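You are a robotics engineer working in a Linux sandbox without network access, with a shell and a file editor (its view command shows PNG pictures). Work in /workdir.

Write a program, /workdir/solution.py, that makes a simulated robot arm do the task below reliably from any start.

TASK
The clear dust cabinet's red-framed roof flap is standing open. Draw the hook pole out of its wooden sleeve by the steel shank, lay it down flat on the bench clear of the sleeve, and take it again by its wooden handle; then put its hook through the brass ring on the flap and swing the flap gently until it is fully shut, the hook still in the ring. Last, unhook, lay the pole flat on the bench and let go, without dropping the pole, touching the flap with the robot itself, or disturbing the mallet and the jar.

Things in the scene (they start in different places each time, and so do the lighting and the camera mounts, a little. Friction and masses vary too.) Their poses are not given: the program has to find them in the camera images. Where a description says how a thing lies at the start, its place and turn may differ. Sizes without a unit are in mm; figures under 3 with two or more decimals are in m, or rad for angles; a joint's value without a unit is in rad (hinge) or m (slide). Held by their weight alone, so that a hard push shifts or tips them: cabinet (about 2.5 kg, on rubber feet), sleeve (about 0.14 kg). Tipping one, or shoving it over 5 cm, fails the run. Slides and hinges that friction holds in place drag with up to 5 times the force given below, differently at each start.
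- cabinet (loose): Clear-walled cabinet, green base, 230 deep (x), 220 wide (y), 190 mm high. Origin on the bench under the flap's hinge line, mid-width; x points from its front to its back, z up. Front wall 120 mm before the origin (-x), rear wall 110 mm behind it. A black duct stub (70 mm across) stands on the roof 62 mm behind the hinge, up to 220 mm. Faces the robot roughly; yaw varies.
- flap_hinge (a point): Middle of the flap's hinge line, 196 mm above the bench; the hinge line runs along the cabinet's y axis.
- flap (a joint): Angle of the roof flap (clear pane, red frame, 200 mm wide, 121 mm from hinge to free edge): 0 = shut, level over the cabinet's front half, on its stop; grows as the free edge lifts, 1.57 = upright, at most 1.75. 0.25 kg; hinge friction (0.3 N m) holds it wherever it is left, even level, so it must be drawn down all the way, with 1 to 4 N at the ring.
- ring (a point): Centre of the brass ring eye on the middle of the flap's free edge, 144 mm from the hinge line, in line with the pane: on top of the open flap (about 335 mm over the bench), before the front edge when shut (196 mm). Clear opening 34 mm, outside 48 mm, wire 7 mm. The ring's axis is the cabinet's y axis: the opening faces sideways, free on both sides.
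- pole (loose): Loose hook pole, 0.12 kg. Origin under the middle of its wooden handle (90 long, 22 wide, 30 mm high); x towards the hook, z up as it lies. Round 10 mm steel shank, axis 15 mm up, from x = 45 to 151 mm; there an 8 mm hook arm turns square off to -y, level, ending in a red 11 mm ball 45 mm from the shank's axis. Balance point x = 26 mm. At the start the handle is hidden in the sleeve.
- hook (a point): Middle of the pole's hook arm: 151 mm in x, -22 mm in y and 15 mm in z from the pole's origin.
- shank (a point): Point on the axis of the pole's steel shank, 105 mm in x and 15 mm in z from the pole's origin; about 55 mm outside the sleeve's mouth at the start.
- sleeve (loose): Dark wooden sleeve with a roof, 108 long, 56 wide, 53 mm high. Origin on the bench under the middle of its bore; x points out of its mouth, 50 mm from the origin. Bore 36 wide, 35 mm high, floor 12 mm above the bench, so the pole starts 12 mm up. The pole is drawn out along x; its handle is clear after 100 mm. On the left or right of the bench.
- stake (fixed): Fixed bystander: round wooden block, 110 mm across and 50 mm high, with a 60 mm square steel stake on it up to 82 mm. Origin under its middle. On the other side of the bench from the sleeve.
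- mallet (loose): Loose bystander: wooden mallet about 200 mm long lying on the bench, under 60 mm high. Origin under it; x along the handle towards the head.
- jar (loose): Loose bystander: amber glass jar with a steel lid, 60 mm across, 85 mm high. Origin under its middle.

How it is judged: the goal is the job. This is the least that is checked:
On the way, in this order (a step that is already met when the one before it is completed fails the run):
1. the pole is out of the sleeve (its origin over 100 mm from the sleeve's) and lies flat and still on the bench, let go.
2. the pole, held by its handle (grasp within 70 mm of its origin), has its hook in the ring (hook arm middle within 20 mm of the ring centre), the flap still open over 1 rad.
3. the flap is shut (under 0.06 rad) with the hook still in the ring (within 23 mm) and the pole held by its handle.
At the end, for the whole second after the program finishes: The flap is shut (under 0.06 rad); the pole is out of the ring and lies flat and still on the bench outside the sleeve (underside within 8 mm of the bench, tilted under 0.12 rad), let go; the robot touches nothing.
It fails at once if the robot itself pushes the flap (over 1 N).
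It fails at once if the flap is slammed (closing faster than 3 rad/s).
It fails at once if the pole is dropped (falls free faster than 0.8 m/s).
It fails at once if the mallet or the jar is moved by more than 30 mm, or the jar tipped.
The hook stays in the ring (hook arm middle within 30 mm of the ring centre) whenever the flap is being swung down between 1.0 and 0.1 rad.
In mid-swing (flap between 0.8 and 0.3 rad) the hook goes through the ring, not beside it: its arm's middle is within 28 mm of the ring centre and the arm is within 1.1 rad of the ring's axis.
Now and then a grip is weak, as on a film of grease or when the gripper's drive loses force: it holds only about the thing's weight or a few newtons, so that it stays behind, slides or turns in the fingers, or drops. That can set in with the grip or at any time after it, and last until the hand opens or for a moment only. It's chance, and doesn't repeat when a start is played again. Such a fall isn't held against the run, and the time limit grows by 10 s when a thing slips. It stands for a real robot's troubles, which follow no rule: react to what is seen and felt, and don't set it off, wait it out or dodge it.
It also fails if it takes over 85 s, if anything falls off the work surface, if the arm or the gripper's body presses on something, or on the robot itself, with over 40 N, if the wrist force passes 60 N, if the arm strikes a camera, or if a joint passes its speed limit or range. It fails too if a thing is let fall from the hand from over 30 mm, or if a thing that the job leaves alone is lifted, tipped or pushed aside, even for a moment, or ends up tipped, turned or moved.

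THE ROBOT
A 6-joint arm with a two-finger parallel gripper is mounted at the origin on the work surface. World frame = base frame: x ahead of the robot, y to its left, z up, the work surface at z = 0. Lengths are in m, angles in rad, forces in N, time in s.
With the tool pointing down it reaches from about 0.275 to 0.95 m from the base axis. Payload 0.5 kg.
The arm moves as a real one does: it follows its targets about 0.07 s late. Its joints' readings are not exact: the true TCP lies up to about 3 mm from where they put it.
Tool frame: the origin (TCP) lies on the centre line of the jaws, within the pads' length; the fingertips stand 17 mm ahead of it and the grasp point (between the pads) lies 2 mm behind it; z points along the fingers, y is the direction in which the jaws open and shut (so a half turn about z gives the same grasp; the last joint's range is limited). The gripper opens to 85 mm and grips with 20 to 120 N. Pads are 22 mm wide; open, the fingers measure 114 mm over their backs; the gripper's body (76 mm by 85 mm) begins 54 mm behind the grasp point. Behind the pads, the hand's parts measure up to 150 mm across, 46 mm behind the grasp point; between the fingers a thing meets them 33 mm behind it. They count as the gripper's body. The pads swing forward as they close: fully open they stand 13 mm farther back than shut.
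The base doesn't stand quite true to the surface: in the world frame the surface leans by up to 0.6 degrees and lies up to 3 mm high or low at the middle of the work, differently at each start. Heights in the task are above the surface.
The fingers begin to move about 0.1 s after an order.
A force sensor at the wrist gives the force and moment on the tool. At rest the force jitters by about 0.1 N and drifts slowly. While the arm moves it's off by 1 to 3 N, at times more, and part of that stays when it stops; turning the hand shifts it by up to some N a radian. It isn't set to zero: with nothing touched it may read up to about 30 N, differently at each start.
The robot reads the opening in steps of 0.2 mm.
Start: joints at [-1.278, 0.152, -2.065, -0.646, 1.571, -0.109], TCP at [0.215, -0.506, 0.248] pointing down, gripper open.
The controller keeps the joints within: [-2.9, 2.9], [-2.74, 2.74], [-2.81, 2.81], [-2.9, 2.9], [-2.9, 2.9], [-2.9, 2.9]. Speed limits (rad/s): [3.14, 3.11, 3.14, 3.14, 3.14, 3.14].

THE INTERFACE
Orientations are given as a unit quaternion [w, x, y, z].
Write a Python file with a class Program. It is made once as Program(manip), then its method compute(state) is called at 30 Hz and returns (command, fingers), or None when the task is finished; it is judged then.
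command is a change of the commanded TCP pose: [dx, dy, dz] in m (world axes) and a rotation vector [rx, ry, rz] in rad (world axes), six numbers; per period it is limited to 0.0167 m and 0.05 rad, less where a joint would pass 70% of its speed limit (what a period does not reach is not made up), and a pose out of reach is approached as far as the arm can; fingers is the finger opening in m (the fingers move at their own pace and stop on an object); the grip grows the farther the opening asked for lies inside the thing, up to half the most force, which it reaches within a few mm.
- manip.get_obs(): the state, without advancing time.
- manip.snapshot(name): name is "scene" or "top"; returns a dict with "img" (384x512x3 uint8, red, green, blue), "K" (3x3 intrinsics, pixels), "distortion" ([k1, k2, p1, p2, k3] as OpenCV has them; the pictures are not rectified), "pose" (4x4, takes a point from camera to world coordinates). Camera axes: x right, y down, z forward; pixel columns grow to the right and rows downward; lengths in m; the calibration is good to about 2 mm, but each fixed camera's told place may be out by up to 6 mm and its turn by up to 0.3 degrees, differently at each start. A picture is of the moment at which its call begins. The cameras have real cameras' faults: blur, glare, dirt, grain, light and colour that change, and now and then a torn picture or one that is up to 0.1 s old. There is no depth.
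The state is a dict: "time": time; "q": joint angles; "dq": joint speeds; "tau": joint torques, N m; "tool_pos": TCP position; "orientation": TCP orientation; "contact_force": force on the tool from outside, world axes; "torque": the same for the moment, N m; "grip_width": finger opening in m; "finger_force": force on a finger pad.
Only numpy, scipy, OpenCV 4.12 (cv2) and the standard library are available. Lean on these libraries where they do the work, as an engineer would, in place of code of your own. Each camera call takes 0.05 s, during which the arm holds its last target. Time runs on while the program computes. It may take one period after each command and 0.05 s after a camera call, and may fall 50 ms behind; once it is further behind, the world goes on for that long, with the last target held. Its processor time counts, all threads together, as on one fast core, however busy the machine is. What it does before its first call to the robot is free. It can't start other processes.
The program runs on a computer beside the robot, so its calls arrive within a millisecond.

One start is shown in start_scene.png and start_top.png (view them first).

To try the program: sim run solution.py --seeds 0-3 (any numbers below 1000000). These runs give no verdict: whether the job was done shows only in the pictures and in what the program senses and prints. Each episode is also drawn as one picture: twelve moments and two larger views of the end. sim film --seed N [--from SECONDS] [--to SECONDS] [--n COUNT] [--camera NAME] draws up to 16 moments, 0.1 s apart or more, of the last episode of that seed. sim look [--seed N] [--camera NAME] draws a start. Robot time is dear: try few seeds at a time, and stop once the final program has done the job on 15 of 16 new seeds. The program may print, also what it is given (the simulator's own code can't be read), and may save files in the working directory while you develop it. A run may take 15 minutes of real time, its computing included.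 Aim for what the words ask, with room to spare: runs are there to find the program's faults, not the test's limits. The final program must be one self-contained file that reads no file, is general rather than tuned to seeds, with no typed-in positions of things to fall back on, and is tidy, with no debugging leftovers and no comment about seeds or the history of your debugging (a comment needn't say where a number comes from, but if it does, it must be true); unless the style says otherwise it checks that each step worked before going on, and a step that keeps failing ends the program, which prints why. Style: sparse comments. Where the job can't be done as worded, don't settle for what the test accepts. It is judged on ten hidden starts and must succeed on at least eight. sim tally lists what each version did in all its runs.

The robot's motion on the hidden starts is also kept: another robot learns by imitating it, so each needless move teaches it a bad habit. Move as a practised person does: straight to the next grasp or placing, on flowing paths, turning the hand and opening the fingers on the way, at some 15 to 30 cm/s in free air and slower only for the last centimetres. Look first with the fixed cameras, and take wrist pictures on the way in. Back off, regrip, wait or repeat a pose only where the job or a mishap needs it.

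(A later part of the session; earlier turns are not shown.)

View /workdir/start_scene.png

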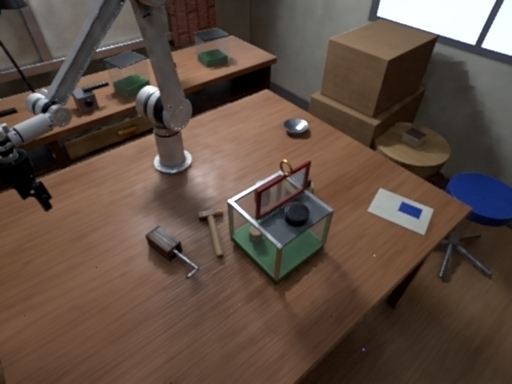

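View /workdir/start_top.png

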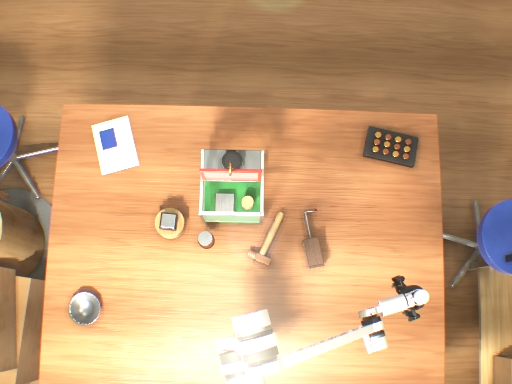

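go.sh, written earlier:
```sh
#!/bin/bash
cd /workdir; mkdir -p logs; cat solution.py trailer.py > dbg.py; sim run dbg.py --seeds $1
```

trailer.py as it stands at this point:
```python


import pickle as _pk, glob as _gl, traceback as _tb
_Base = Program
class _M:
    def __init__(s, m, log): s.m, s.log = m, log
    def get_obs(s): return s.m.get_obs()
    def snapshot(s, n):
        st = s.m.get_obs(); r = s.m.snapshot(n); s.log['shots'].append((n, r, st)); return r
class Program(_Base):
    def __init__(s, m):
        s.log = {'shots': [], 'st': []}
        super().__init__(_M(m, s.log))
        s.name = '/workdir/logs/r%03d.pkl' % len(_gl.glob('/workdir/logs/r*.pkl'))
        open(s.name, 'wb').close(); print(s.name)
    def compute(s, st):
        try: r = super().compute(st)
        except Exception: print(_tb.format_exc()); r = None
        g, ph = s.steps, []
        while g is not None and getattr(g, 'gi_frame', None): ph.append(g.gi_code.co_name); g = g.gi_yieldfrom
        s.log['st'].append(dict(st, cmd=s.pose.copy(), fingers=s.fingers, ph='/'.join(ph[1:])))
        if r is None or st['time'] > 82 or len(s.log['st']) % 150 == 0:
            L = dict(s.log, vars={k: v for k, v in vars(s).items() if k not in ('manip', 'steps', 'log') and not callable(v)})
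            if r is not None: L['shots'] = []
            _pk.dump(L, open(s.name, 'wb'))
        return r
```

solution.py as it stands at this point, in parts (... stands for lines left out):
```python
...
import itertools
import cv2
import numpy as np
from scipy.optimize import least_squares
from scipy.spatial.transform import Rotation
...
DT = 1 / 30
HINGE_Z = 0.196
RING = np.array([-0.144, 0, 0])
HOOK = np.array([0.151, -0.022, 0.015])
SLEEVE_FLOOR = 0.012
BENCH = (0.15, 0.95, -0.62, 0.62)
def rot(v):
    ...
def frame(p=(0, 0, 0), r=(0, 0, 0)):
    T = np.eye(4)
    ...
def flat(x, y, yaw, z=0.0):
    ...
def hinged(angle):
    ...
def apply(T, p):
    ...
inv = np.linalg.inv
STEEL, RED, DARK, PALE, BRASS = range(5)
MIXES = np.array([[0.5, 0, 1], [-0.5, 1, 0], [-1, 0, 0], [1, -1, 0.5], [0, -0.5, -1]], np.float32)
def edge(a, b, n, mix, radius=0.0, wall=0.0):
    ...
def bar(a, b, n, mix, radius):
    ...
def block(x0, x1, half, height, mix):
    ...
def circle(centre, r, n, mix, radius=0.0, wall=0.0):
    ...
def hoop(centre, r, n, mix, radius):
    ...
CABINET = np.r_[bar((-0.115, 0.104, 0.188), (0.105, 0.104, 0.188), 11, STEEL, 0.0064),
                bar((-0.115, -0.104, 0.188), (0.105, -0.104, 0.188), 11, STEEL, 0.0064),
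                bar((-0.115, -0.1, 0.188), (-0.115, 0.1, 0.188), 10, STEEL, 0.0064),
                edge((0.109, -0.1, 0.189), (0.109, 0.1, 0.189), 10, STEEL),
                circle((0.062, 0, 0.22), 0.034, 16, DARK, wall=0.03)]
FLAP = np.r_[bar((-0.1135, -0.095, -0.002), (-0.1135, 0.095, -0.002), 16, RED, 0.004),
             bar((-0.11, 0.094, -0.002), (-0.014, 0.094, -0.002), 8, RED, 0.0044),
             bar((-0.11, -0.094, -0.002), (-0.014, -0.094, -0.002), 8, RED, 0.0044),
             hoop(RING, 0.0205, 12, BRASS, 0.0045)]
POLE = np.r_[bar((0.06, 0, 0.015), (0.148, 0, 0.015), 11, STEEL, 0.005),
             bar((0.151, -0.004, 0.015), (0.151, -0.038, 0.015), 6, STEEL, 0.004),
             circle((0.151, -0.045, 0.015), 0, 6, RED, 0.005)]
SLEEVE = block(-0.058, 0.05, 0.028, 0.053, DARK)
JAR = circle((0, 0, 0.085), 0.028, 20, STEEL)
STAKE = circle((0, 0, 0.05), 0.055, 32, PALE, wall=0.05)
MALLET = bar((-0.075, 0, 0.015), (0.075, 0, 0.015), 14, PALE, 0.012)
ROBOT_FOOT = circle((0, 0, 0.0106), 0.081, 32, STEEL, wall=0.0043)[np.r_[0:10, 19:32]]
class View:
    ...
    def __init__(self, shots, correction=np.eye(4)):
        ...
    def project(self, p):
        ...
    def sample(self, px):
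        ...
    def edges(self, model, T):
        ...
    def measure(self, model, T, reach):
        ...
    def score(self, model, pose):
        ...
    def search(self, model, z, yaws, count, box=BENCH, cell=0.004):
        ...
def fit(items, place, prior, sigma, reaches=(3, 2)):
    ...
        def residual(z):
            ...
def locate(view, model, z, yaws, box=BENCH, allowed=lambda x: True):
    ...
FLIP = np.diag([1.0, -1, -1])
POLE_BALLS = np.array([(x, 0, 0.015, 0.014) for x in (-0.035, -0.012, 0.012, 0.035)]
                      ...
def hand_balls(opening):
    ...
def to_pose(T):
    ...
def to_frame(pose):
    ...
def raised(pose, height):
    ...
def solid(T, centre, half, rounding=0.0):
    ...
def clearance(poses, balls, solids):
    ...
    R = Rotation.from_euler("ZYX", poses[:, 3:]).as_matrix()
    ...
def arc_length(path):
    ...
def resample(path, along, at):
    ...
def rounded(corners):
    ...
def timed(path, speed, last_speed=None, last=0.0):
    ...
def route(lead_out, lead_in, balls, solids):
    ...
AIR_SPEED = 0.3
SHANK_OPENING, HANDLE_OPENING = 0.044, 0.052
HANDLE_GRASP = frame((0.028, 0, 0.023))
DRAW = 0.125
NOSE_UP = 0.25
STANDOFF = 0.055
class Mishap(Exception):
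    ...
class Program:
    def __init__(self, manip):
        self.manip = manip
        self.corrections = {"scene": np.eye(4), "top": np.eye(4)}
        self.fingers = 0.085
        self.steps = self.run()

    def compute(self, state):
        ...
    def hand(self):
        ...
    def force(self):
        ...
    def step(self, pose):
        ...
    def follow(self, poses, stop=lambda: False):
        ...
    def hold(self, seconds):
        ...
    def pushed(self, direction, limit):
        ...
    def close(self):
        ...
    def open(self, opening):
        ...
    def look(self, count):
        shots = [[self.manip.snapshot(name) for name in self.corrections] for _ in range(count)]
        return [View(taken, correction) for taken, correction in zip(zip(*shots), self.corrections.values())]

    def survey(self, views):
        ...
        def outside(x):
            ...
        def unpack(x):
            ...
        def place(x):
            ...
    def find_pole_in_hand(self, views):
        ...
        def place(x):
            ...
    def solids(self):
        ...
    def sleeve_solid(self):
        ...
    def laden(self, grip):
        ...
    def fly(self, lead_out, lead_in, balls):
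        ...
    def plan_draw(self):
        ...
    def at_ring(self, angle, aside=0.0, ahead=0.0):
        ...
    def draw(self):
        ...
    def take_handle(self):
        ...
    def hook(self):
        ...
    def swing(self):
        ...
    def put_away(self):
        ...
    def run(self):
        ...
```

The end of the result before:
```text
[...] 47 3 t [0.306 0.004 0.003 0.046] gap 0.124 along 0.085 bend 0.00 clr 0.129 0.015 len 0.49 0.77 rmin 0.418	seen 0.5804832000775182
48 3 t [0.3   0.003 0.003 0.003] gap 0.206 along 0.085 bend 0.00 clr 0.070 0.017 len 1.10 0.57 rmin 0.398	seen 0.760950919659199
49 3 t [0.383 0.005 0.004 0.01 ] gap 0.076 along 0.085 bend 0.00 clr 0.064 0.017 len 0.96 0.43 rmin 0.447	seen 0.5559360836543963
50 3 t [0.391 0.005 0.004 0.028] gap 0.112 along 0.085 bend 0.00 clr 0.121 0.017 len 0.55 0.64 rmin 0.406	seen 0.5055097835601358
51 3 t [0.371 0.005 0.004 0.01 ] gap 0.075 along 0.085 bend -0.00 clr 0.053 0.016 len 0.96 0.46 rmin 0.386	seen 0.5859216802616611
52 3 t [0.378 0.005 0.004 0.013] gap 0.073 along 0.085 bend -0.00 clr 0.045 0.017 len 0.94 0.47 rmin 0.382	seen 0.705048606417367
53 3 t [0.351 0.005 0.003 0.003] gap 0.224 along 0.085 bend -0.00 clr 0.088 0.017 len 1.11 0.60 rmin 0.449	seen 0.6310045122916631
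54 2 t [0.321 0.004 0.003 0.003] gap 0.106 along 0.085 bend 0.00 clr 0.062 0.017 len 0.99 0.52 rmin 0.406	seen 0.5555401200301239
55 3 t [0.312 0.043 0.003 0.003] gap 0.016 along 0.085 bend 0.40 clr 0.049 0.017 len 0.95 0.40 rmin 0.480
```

```bash
cd /workdir; ./go.sh 1; ls pics | grep -v '^o_'
```

```text
seed 1: ran (20.6 s, 0.17 s of it while the program computed)
  peaks (forces smoothed over 0.04 s; joint_speed as a share of its limit): {'wrist_N': 9.58, 'joint_speed': 0.34}
  printed:
    /workdir/logs/r000.pkl
    seen 0.585365116022421
    gap 0.13095428027587758
    shank 0.00748 3.2667
    touched True [-3.00047589e-07 -2.74343647e-06  1.33332378e-03 -7.80625564e-18
      0.00000000e+00  0.00000000e+00]
    handle 0.020756999999999998 6.4
    in hand [ 0.8 -0.6  1.4 -0.1 -6.2 -0.8] [0.19, 0.39]
    hit False 10.4
    shut False 13.2333
    touched True [ 0.          0.         -0.00691667  0.          0.          0.        ]
seed 1 drawn, picture: /workdir/pics/film_57_1.png
1 run
film_57_1.png
look_1.png
m.png
m_scene0.png
m_scene1.png
m_top0.png
m_top1.png
z.png
z2.png
```

View /workdir/pics/film_57_1.png

```bash
cd /workdir; cat > plot.py <<'E'
import sys,pickle,cv2,numpy as np
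from solution import *
def L(k): return pickle.load(open('/workdir/logs/r%03d.pkl'%k,'rb'))
def panel(t,ys,names,W=1700,H=230,marks=()):
    im=np.full((H,W,3),255,np.uint8); ys=np.array(ys).T if np.ndim(ys)>1 else np.array([ys])
    lo,hi=ys.min(),ys.max()+1e-9
    X=lambda v:(60+(v-t[0])/(t[-1]-t[0])*(W-70)).astype(int); Y=lambda v:(H-15-(v-lo)/(hi-lo)*(H-30)).astype(int)
    for s in np.arange(np.ceil(t[0]),t[-1]): x=int(X(np.array(s))); cv2.line(im,(x,0),(x,H),(230,230,230)); cv2.putText(im,'%d'%s,(x,H-2),0,.4,(0,0,0))
    for v in np.linspace(lo,hi,5): y=int(Y(np.array(v))); cv2.line(im,(60,y),(W,y),(220,220,220)); cv2.putText(im,'%.3g'%v,(0,y),0,.45,(0,0,0))
    for y,c in zip(ys,[(0,0,255),(0,160,0),(255,0,0),(0,0,0),(200,0,200),(0,200,200)]): cv2.polylines(im,[np.c_[X(t),Y(y)].astype(np.int32)],False,c,1,cv2.LINE_AA)
    for tt,n in marks: x=int(X(np.array(tt))); cv2.line(im,(x,0),(x,H),(150,150,255)); cv2.putText(im,n,(x,30),0,.45,(0,0,150))
    cv2.putText(im,names,(70,12),0,.5,(0,0,0)); return im
if __name__=='__main__':
    d=L(int(sys.argv[1])); S=d['st']
    if len(sys.argv)>2: S=[s for s in S if float(sys.argv[2])<=s['time']<=float(sys.argv[3])]
    A=lambda k:np.array([s[k] for s in S]); t=A('time')
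    top=[s['ph'].split('/')[0] for s in S]; marks=[(t[i],top[i]) for i in range(len(t)) if i==0 or top[i]!=top[i-1]]
    R=d['vars']['cabinet'][:3,:3]; f=A('contact_force'); m=A('torque')
    cv2.imwrite('pics/p.png',np.vstack([panel(t,(f-f[0])@R,'force cab frame',H=330,marks=marks),panel(t,(m-m[0])@R,'torque'),panel(t,A('tool_pos'),'pos'),panel(t,1000*(A('tool_pos')-A('cmd')[:,:3]).clip(-.005,.005),'err'),panel(t,np.c_[A('grip_width')*1000,A('finger_force')],'grip'),panel(t,A('q'),'q')]))
E
cat > shots.py <<'E'
import sys
from plot import *
tiles=[]
for k in map(int,sys.argv[1:]):
  d=L(k); v=d['vars']; last=-9; groups=[]
  for n,s,st in d['shots']:
    if st['time']-last>.3: groups.append({})
    last=st['time']; groups[-1].setdefault(n,[]).append((s,st))
  for g in groups[1:]:
    col=[]
    for n in ('scene','top'):
        if n not in g: col.append(np.zeros((480,480,3),np.uint8)); continue
        s,st=g[n][0]; V=View([s],v['corrections'][n]); im=cv2.undistort(s['img'],V.K,s['distortion'])[...,::-1]
        H=frame(st['tool_pos']); H[:3,:3]=Rotation.from_quat(st['orientation'],scalar_first=True).as_matrix()@FLIP
        c=V.project(apply(V.cam@H,(.07,0,0))); r=80 if n=='scene' else 60; f=240/r
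        im=cv2.warpAffine(im,np.array([[f,0,240-f*c[0]],[0,f,240-f*c[1]]]),(480,480),flags=cv2.INTER_CUBIC)
        for p in V.edges(POLE[::3],V.cam@H@v['grip'])[0]: cv2.circle(im,tuple(np.round((p-c)*f+240).astype(int)),1,(255,255,0),-1)
        cv2.putText(im,'%d t=%.1f'%(k,st['time']),(5,20),0,.7,(255,255,255),2); col.append(im)
    tiles.append(np.vstack(col))
while len(tiles)%4: tiles.append(0*tiles[0])
cv2.imwrite('pics/s.png',np.vstack([np.hstack(tiles[i:i+4]) for i in range(0,len(tiles),4)]))
E
python3 plot.py 0; python3 shots.py 0
```

View /workdir/pics/p.png

View /workdir/pics/s.png

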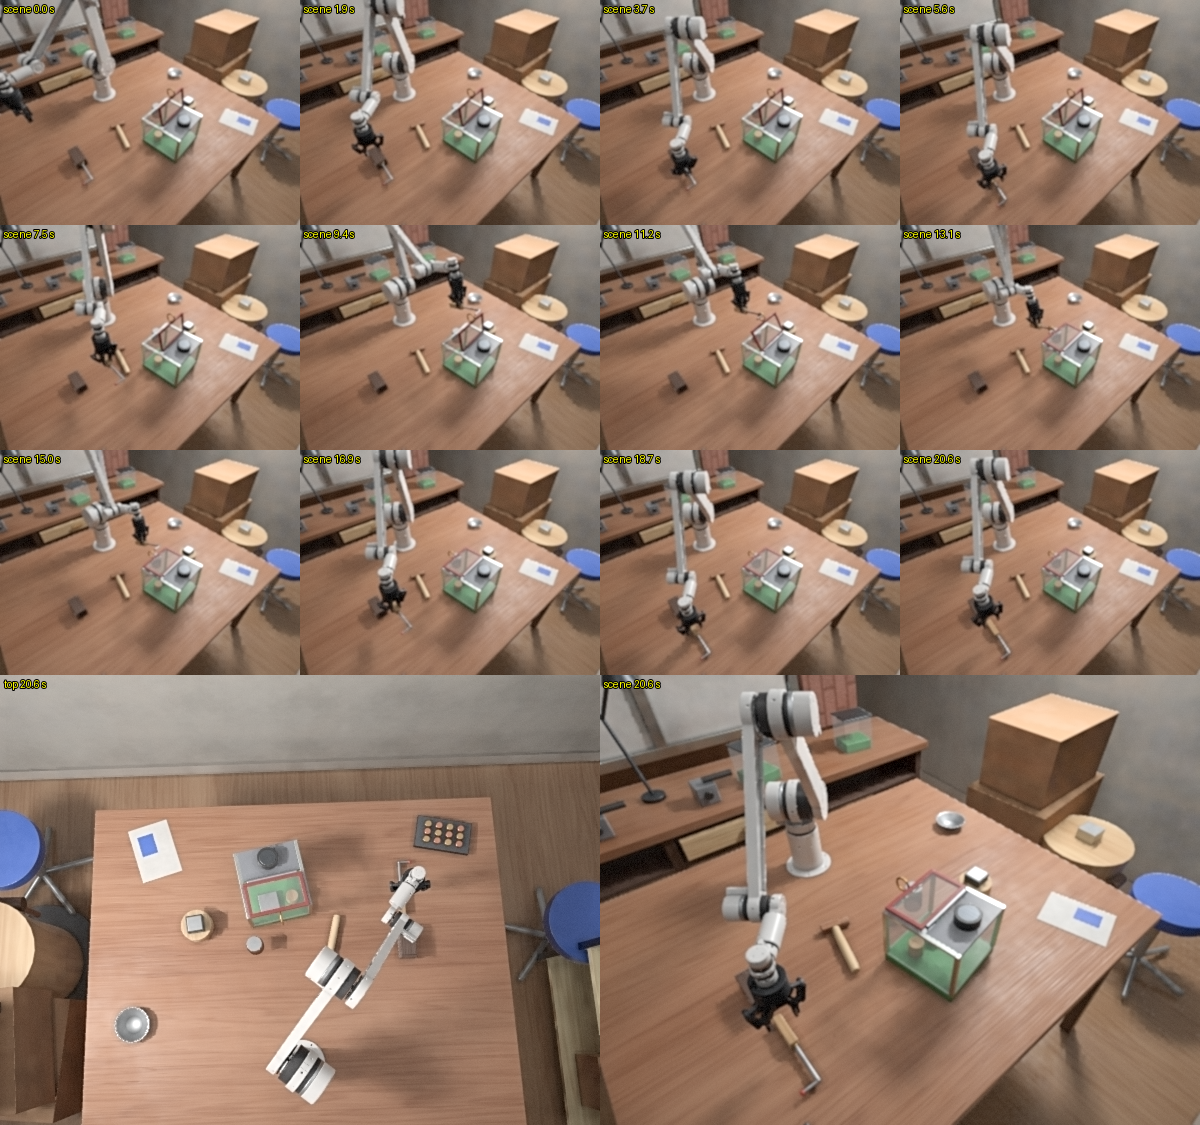

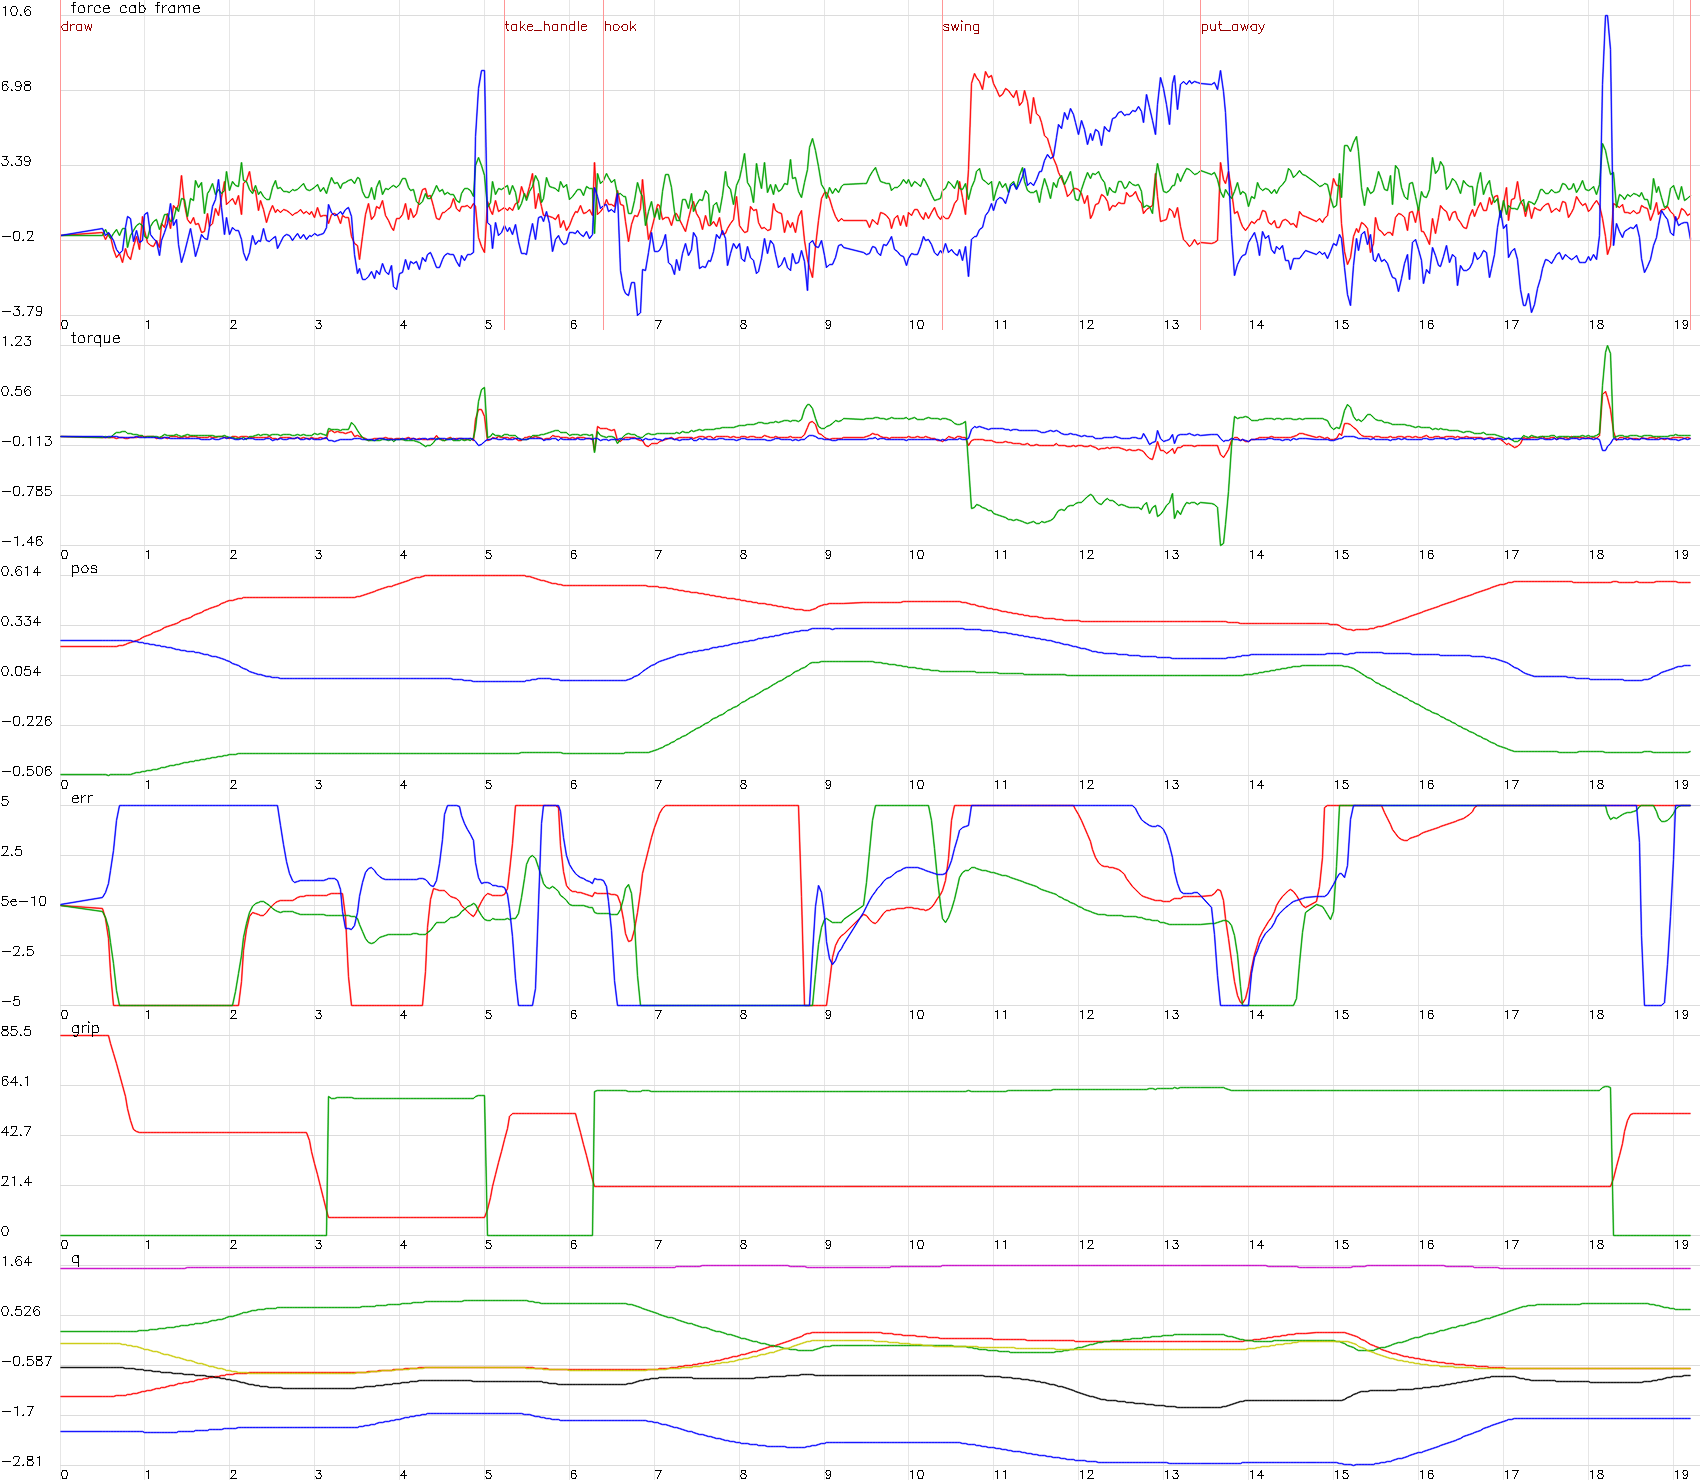

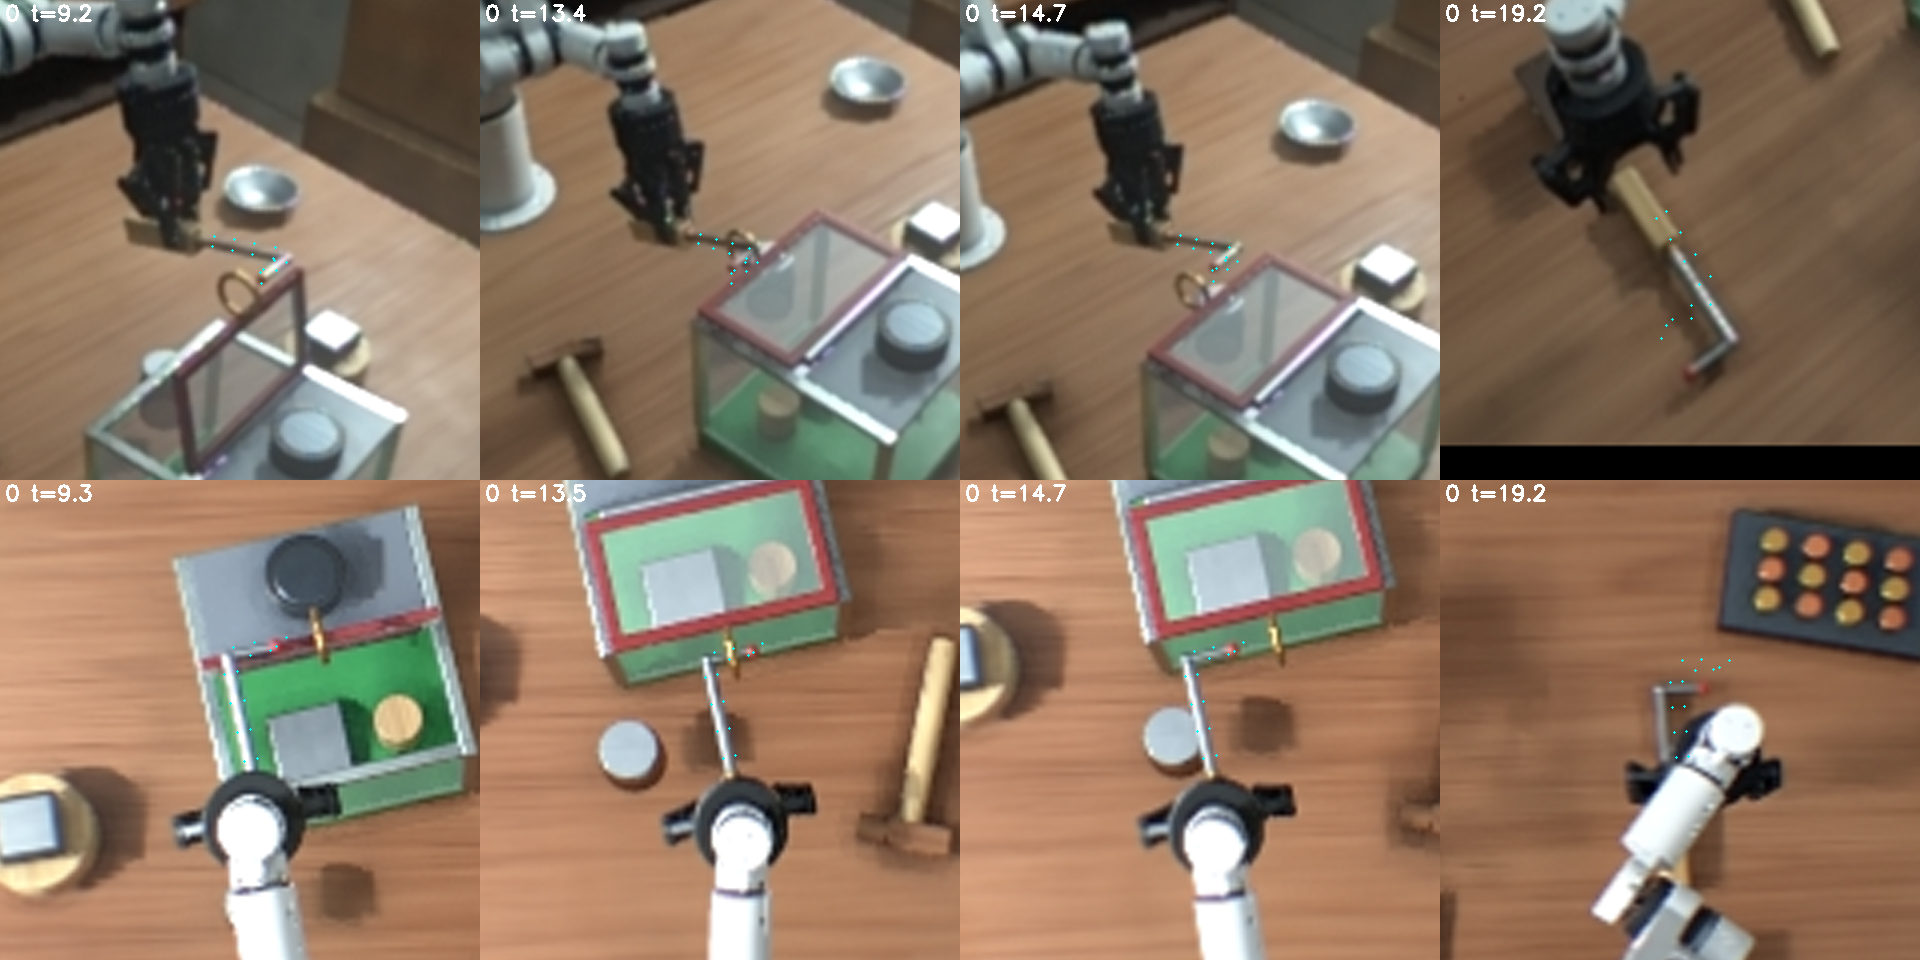

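```bash
cd /workdir; cat > kin.py <<'E'
from plot import *
np.set_printoptions(precision=4,suppress=True,linewidth=200)
S=L(0)['st']; q=np.array([s['q'] for s in S]); p=np.array([s['tool_pos'] for s in S])
R=Rotation.from_quat([s['orientation'] for s in S],scalar_first=True).as_matrix()
c,s=np.cos(q[:,0]),np.sin(q[:,0]); er=np.c_[c,s,0*c]; et=np.c_[-s,c,0*c]; ez=np.array([0,0,1.])+0*er
d=lambda a:er*np.sin(a)[:,None]+ez*np.cos(a)[:,None]
a2=q[:,1];a3=a2-q[:,2];a4=a3+q[:,3]
cols=[ez,er,et,d(a2),d(a3),d(a4),R[:,:,2]]
A=np.stack(cols,-1).reshape(-1,len(cols)); x=np.linalg.lstsq(A,p.ravel(),rcond=None)[0]; print(x,np.abs(A@x-p.ravel()).max())
print(q.min(0),q.max(0))
for i in range(315,420,3):
    s=S[i]; f=s['contact_force']-S[305]['contact_force']; m=s['torque']-S[305]['torque']; C=L(0)['vars']['cabinet'][:3,:3]
    print('%.2f'%s['time'],f@C,m@C,(m-np.cross(.17*R[i,:,2],f))@C,s['finger_force'],s['grip_width'])
E
python3 kin.py
```

```text
[0.2596 0.     0.06   0.4367 0.4097 0.1536 0.1963] 1.5543122344752192e-15
[-1.2782 -0.3128 -2.8117 -1.527   1.5576 -0.7696] [ 0.1437  0.8533 -1.6675 -0.6453  1.6381 -0.0469]
11.17 [-0.4186 -1.179   1.7361] [-0.0498 -0.1885 -0.0405] [ 0.1444 -0.1835  0.0097] 61.57853364944458 0.020756999999999998
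11.27 [-0.4004 -0.9636  1.9123] [-0.0642 -0.1884 -0.0359] [ 0.0946 -0.1726  0.0053] 61.674453020095825 0.020756999999999998
11.37 [-0.3935 -0.6545  2.914 ] [-0.0682 -0.2227 -0.0437] [ 0.0399 -0.1626 -0.0156] 61.7314338684082 0.020756999999999998
11.47 [-0.74   -1.1683  2.1214] [-0.0796 -0.2153 -0.05  ] [ 0.113  -0.2459  0.0004] 61.794676780700684 0.020756999999999998
11.57 [-1.9666 -1.0512  2.8089] [-0.0913 -0.2138 -0.0707] [ 0.0825 -0.4141 -0.024 ] 61.851242780685425 0.020756999999999998
11.67 [-3.1736 -1.4411  3.4155] [-0.0821 -0.1992 -0.0531] [ 0.1562 -0.5687  0.0124] 61.94177269935608 0.020756999999999998
11.77 [-4.3657 -0.5402  5.0669] [-0.0867 -0.06   -0.0596] [ 0.0049 -0.5515 -0.0331] 62.15556263923645 0.020756999999999998
11.87 [-5.5072 -0.5118  5.3071] [-0.095  -0.0119 -0.1063] [-0.0077 -0.6803 -0.0803] 62.192262411117554 0.020756999999999998
11.97 [-5.1304 -1.5123  5.1489] [-0.0931  0.0372 -0.1062] [ 0.1583 -0.5765 -0.0359] 62.22923755645752 0.020756999999999998
12.07 [-5.8217 -0.6135  4.8081] [-0.0966  0.0891 -0.1143] [ 0.0071 -0.6536 -0.0834] 62.257293462753296 0.020756999999999998
12.17 [-6.3613 -0.255   4.2826] [-0.0992  0.1451 -0.1352] [-0.0548 -0.7116 -0.1203] 62.27057218551636 0.020756999999999998
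12.27 [-5.3952 -0.5201  4.0435] [-0.122   0.0202 -0.152 ] [-0.0348 -0.6921 -0.1272] 62.24763751029968 0.020756999999999998
12.37 [-6.1599 -0.9303  4.6868] [-0.1227  0.0776 -0.1468] [ 0.032  -0.7339 -0.1046] 62.255955934524536 0.020756999999999998
12.47 [-5.7884 -0.6369  5.6376] [-0.1086  0.0118 -0.1474] [-0.0019 -0.6978 -0.1179] 62.25533723831177 0.020756999999999998
12.57 [-5.3206 -0.929   5.5122] [-0.1543 -0.0099 -0.1609] [ 0.     -0.6508 -0.1199] 62.24951505661011 0.020756999999999998
12.67 [-5.2706 -0.8277  5.6612] [-0.1573 -0.0271 -0.1497] [-0.0202 -0.657  -0.1142] 62.24906802177429 0.020756999999999998
12.77 [-6.2886 -1.8914  5.1403] [-0.167   0.0067 -0.0846] [ 0.145  -0.8146 -0.0051] 62.26145267486572 0.020756999999999998
12.87 [-5.9265 -2.1562  5.2131] [-0.274  -0.0208 -0.2052] [ 0.0816 -0.7801 -0.1149] 62.4092960357666 0.020756999999999998
12.97 [-6.6735 -0.4459  7.2847] [-0.157  -0.1194 -0.1567] [-0.0832 -0.9152 -0.1378] 62.68598556518555 0.020756999999999998
13.07 [-6.0534 -1.0793  5.0412] [-0.1625  0.0499 -0.1686] [ 0.0155 -0.738  -0.1235] 62.49559164047241 0.020756999999999998
13.17 [-6.002  -0.2757  5.7655] [-0.1151 -0.0648 -0.1176] [-0.0698 -0.8154 -0.1064] 62.603827714920044 0.020756999999999998
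13.27 [-7.6857 -0.0334  6.9813] [-0.0847  0.0464 -0.0974] [-0.0795 -0.9314 -0.0963] 62.869226932525635 0.020756999999999998
13.37 [-7.5317 -0.2929  7.0966] [-0.0991  0.0432 -0.1106] [-0.0511 -0.9044 -0.0987] 62.86669850349426 0.020756999999999998
13.57 [-7.7364 -0.2988  6.9599] [-0.0834  0.0356 -0.1053] [-0.0343 -0.9514 -0.0931] 62.86559700965881 0.020756999999999998
13.67 [-3.8762 -1.1077  7.611 ] [-0.2035 -0.5248 -0.1569] [-0.0215 -0.8501 -0.1115] 62.84188270568848 0.020756999999999998
13.77 [-4.3119 -1.2647  2.8498] [-0.141   0.1919 -0.1834] [ 0.0667 -0.4086 -0.1357] 62.35248684883118 0.020756999999999998
13.87 [-6.219  -0.7081 -1.646 ] [ 0.0236  1.1784 -0.1646] [ 0.1423  0.0854 -0.1427] 61.76232933998108 0.020756999999999998
13.97 [-7.1278 -1.1975 -1.1891] [-0.0342  1.1961 -0.1845] [ 0.1649 -0.03   -0.1432] 61.76996827125549 0.020756999999999998
14.07 [-6.8015 -1.4427 -0.1275] [-0.001   1.1424 -0.1741] [ 0.2374  0.0135 -0.1178] 61.77192449569702 0.020756999999999998
14.17 [-6.1652 -1.0596 -0.0743] [ 0.028   1.1676 -0.1763] [ 0.2031  0.1463 -0.1348] 61.76133155822754 0.020756999999999998
14.27 [-6.8301 -1.2111 -0.9662] [ 0.0303  1.1729 -0.1621] [ 0.2305  0.0059 -0.1145] 61.761685609817505 0.020756999999999998
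14.37 [-6.9558 -0.9088 -0.9316] [ 0.0165  1.1796 -0.1712] [ 0.1666 -0.0064 -0.1349] 61.76164627075195 0.020756999999999998
14.47 [-6.7094 -0.0289 -1.4607] [ 0.0212  1.1809 -0.1667] [ 0.0261  0.0141 -0.1659] 61.76064491271973 0.020756999999999998
14.57 [-6.955  -0.3088 -1.3659] [ 0.0521  1.1654 -0.1637] [ 0.1031 -0.038  -0.1515] 61.76075220108032 0.020756999999999998
14.67 [-6.4473 -0.3615 -1.0088] [ 0.0682  1.178  -0.1553] [ 0.128   0.073  -0.1413] 61.7585813999176 0.020756999999999998
```

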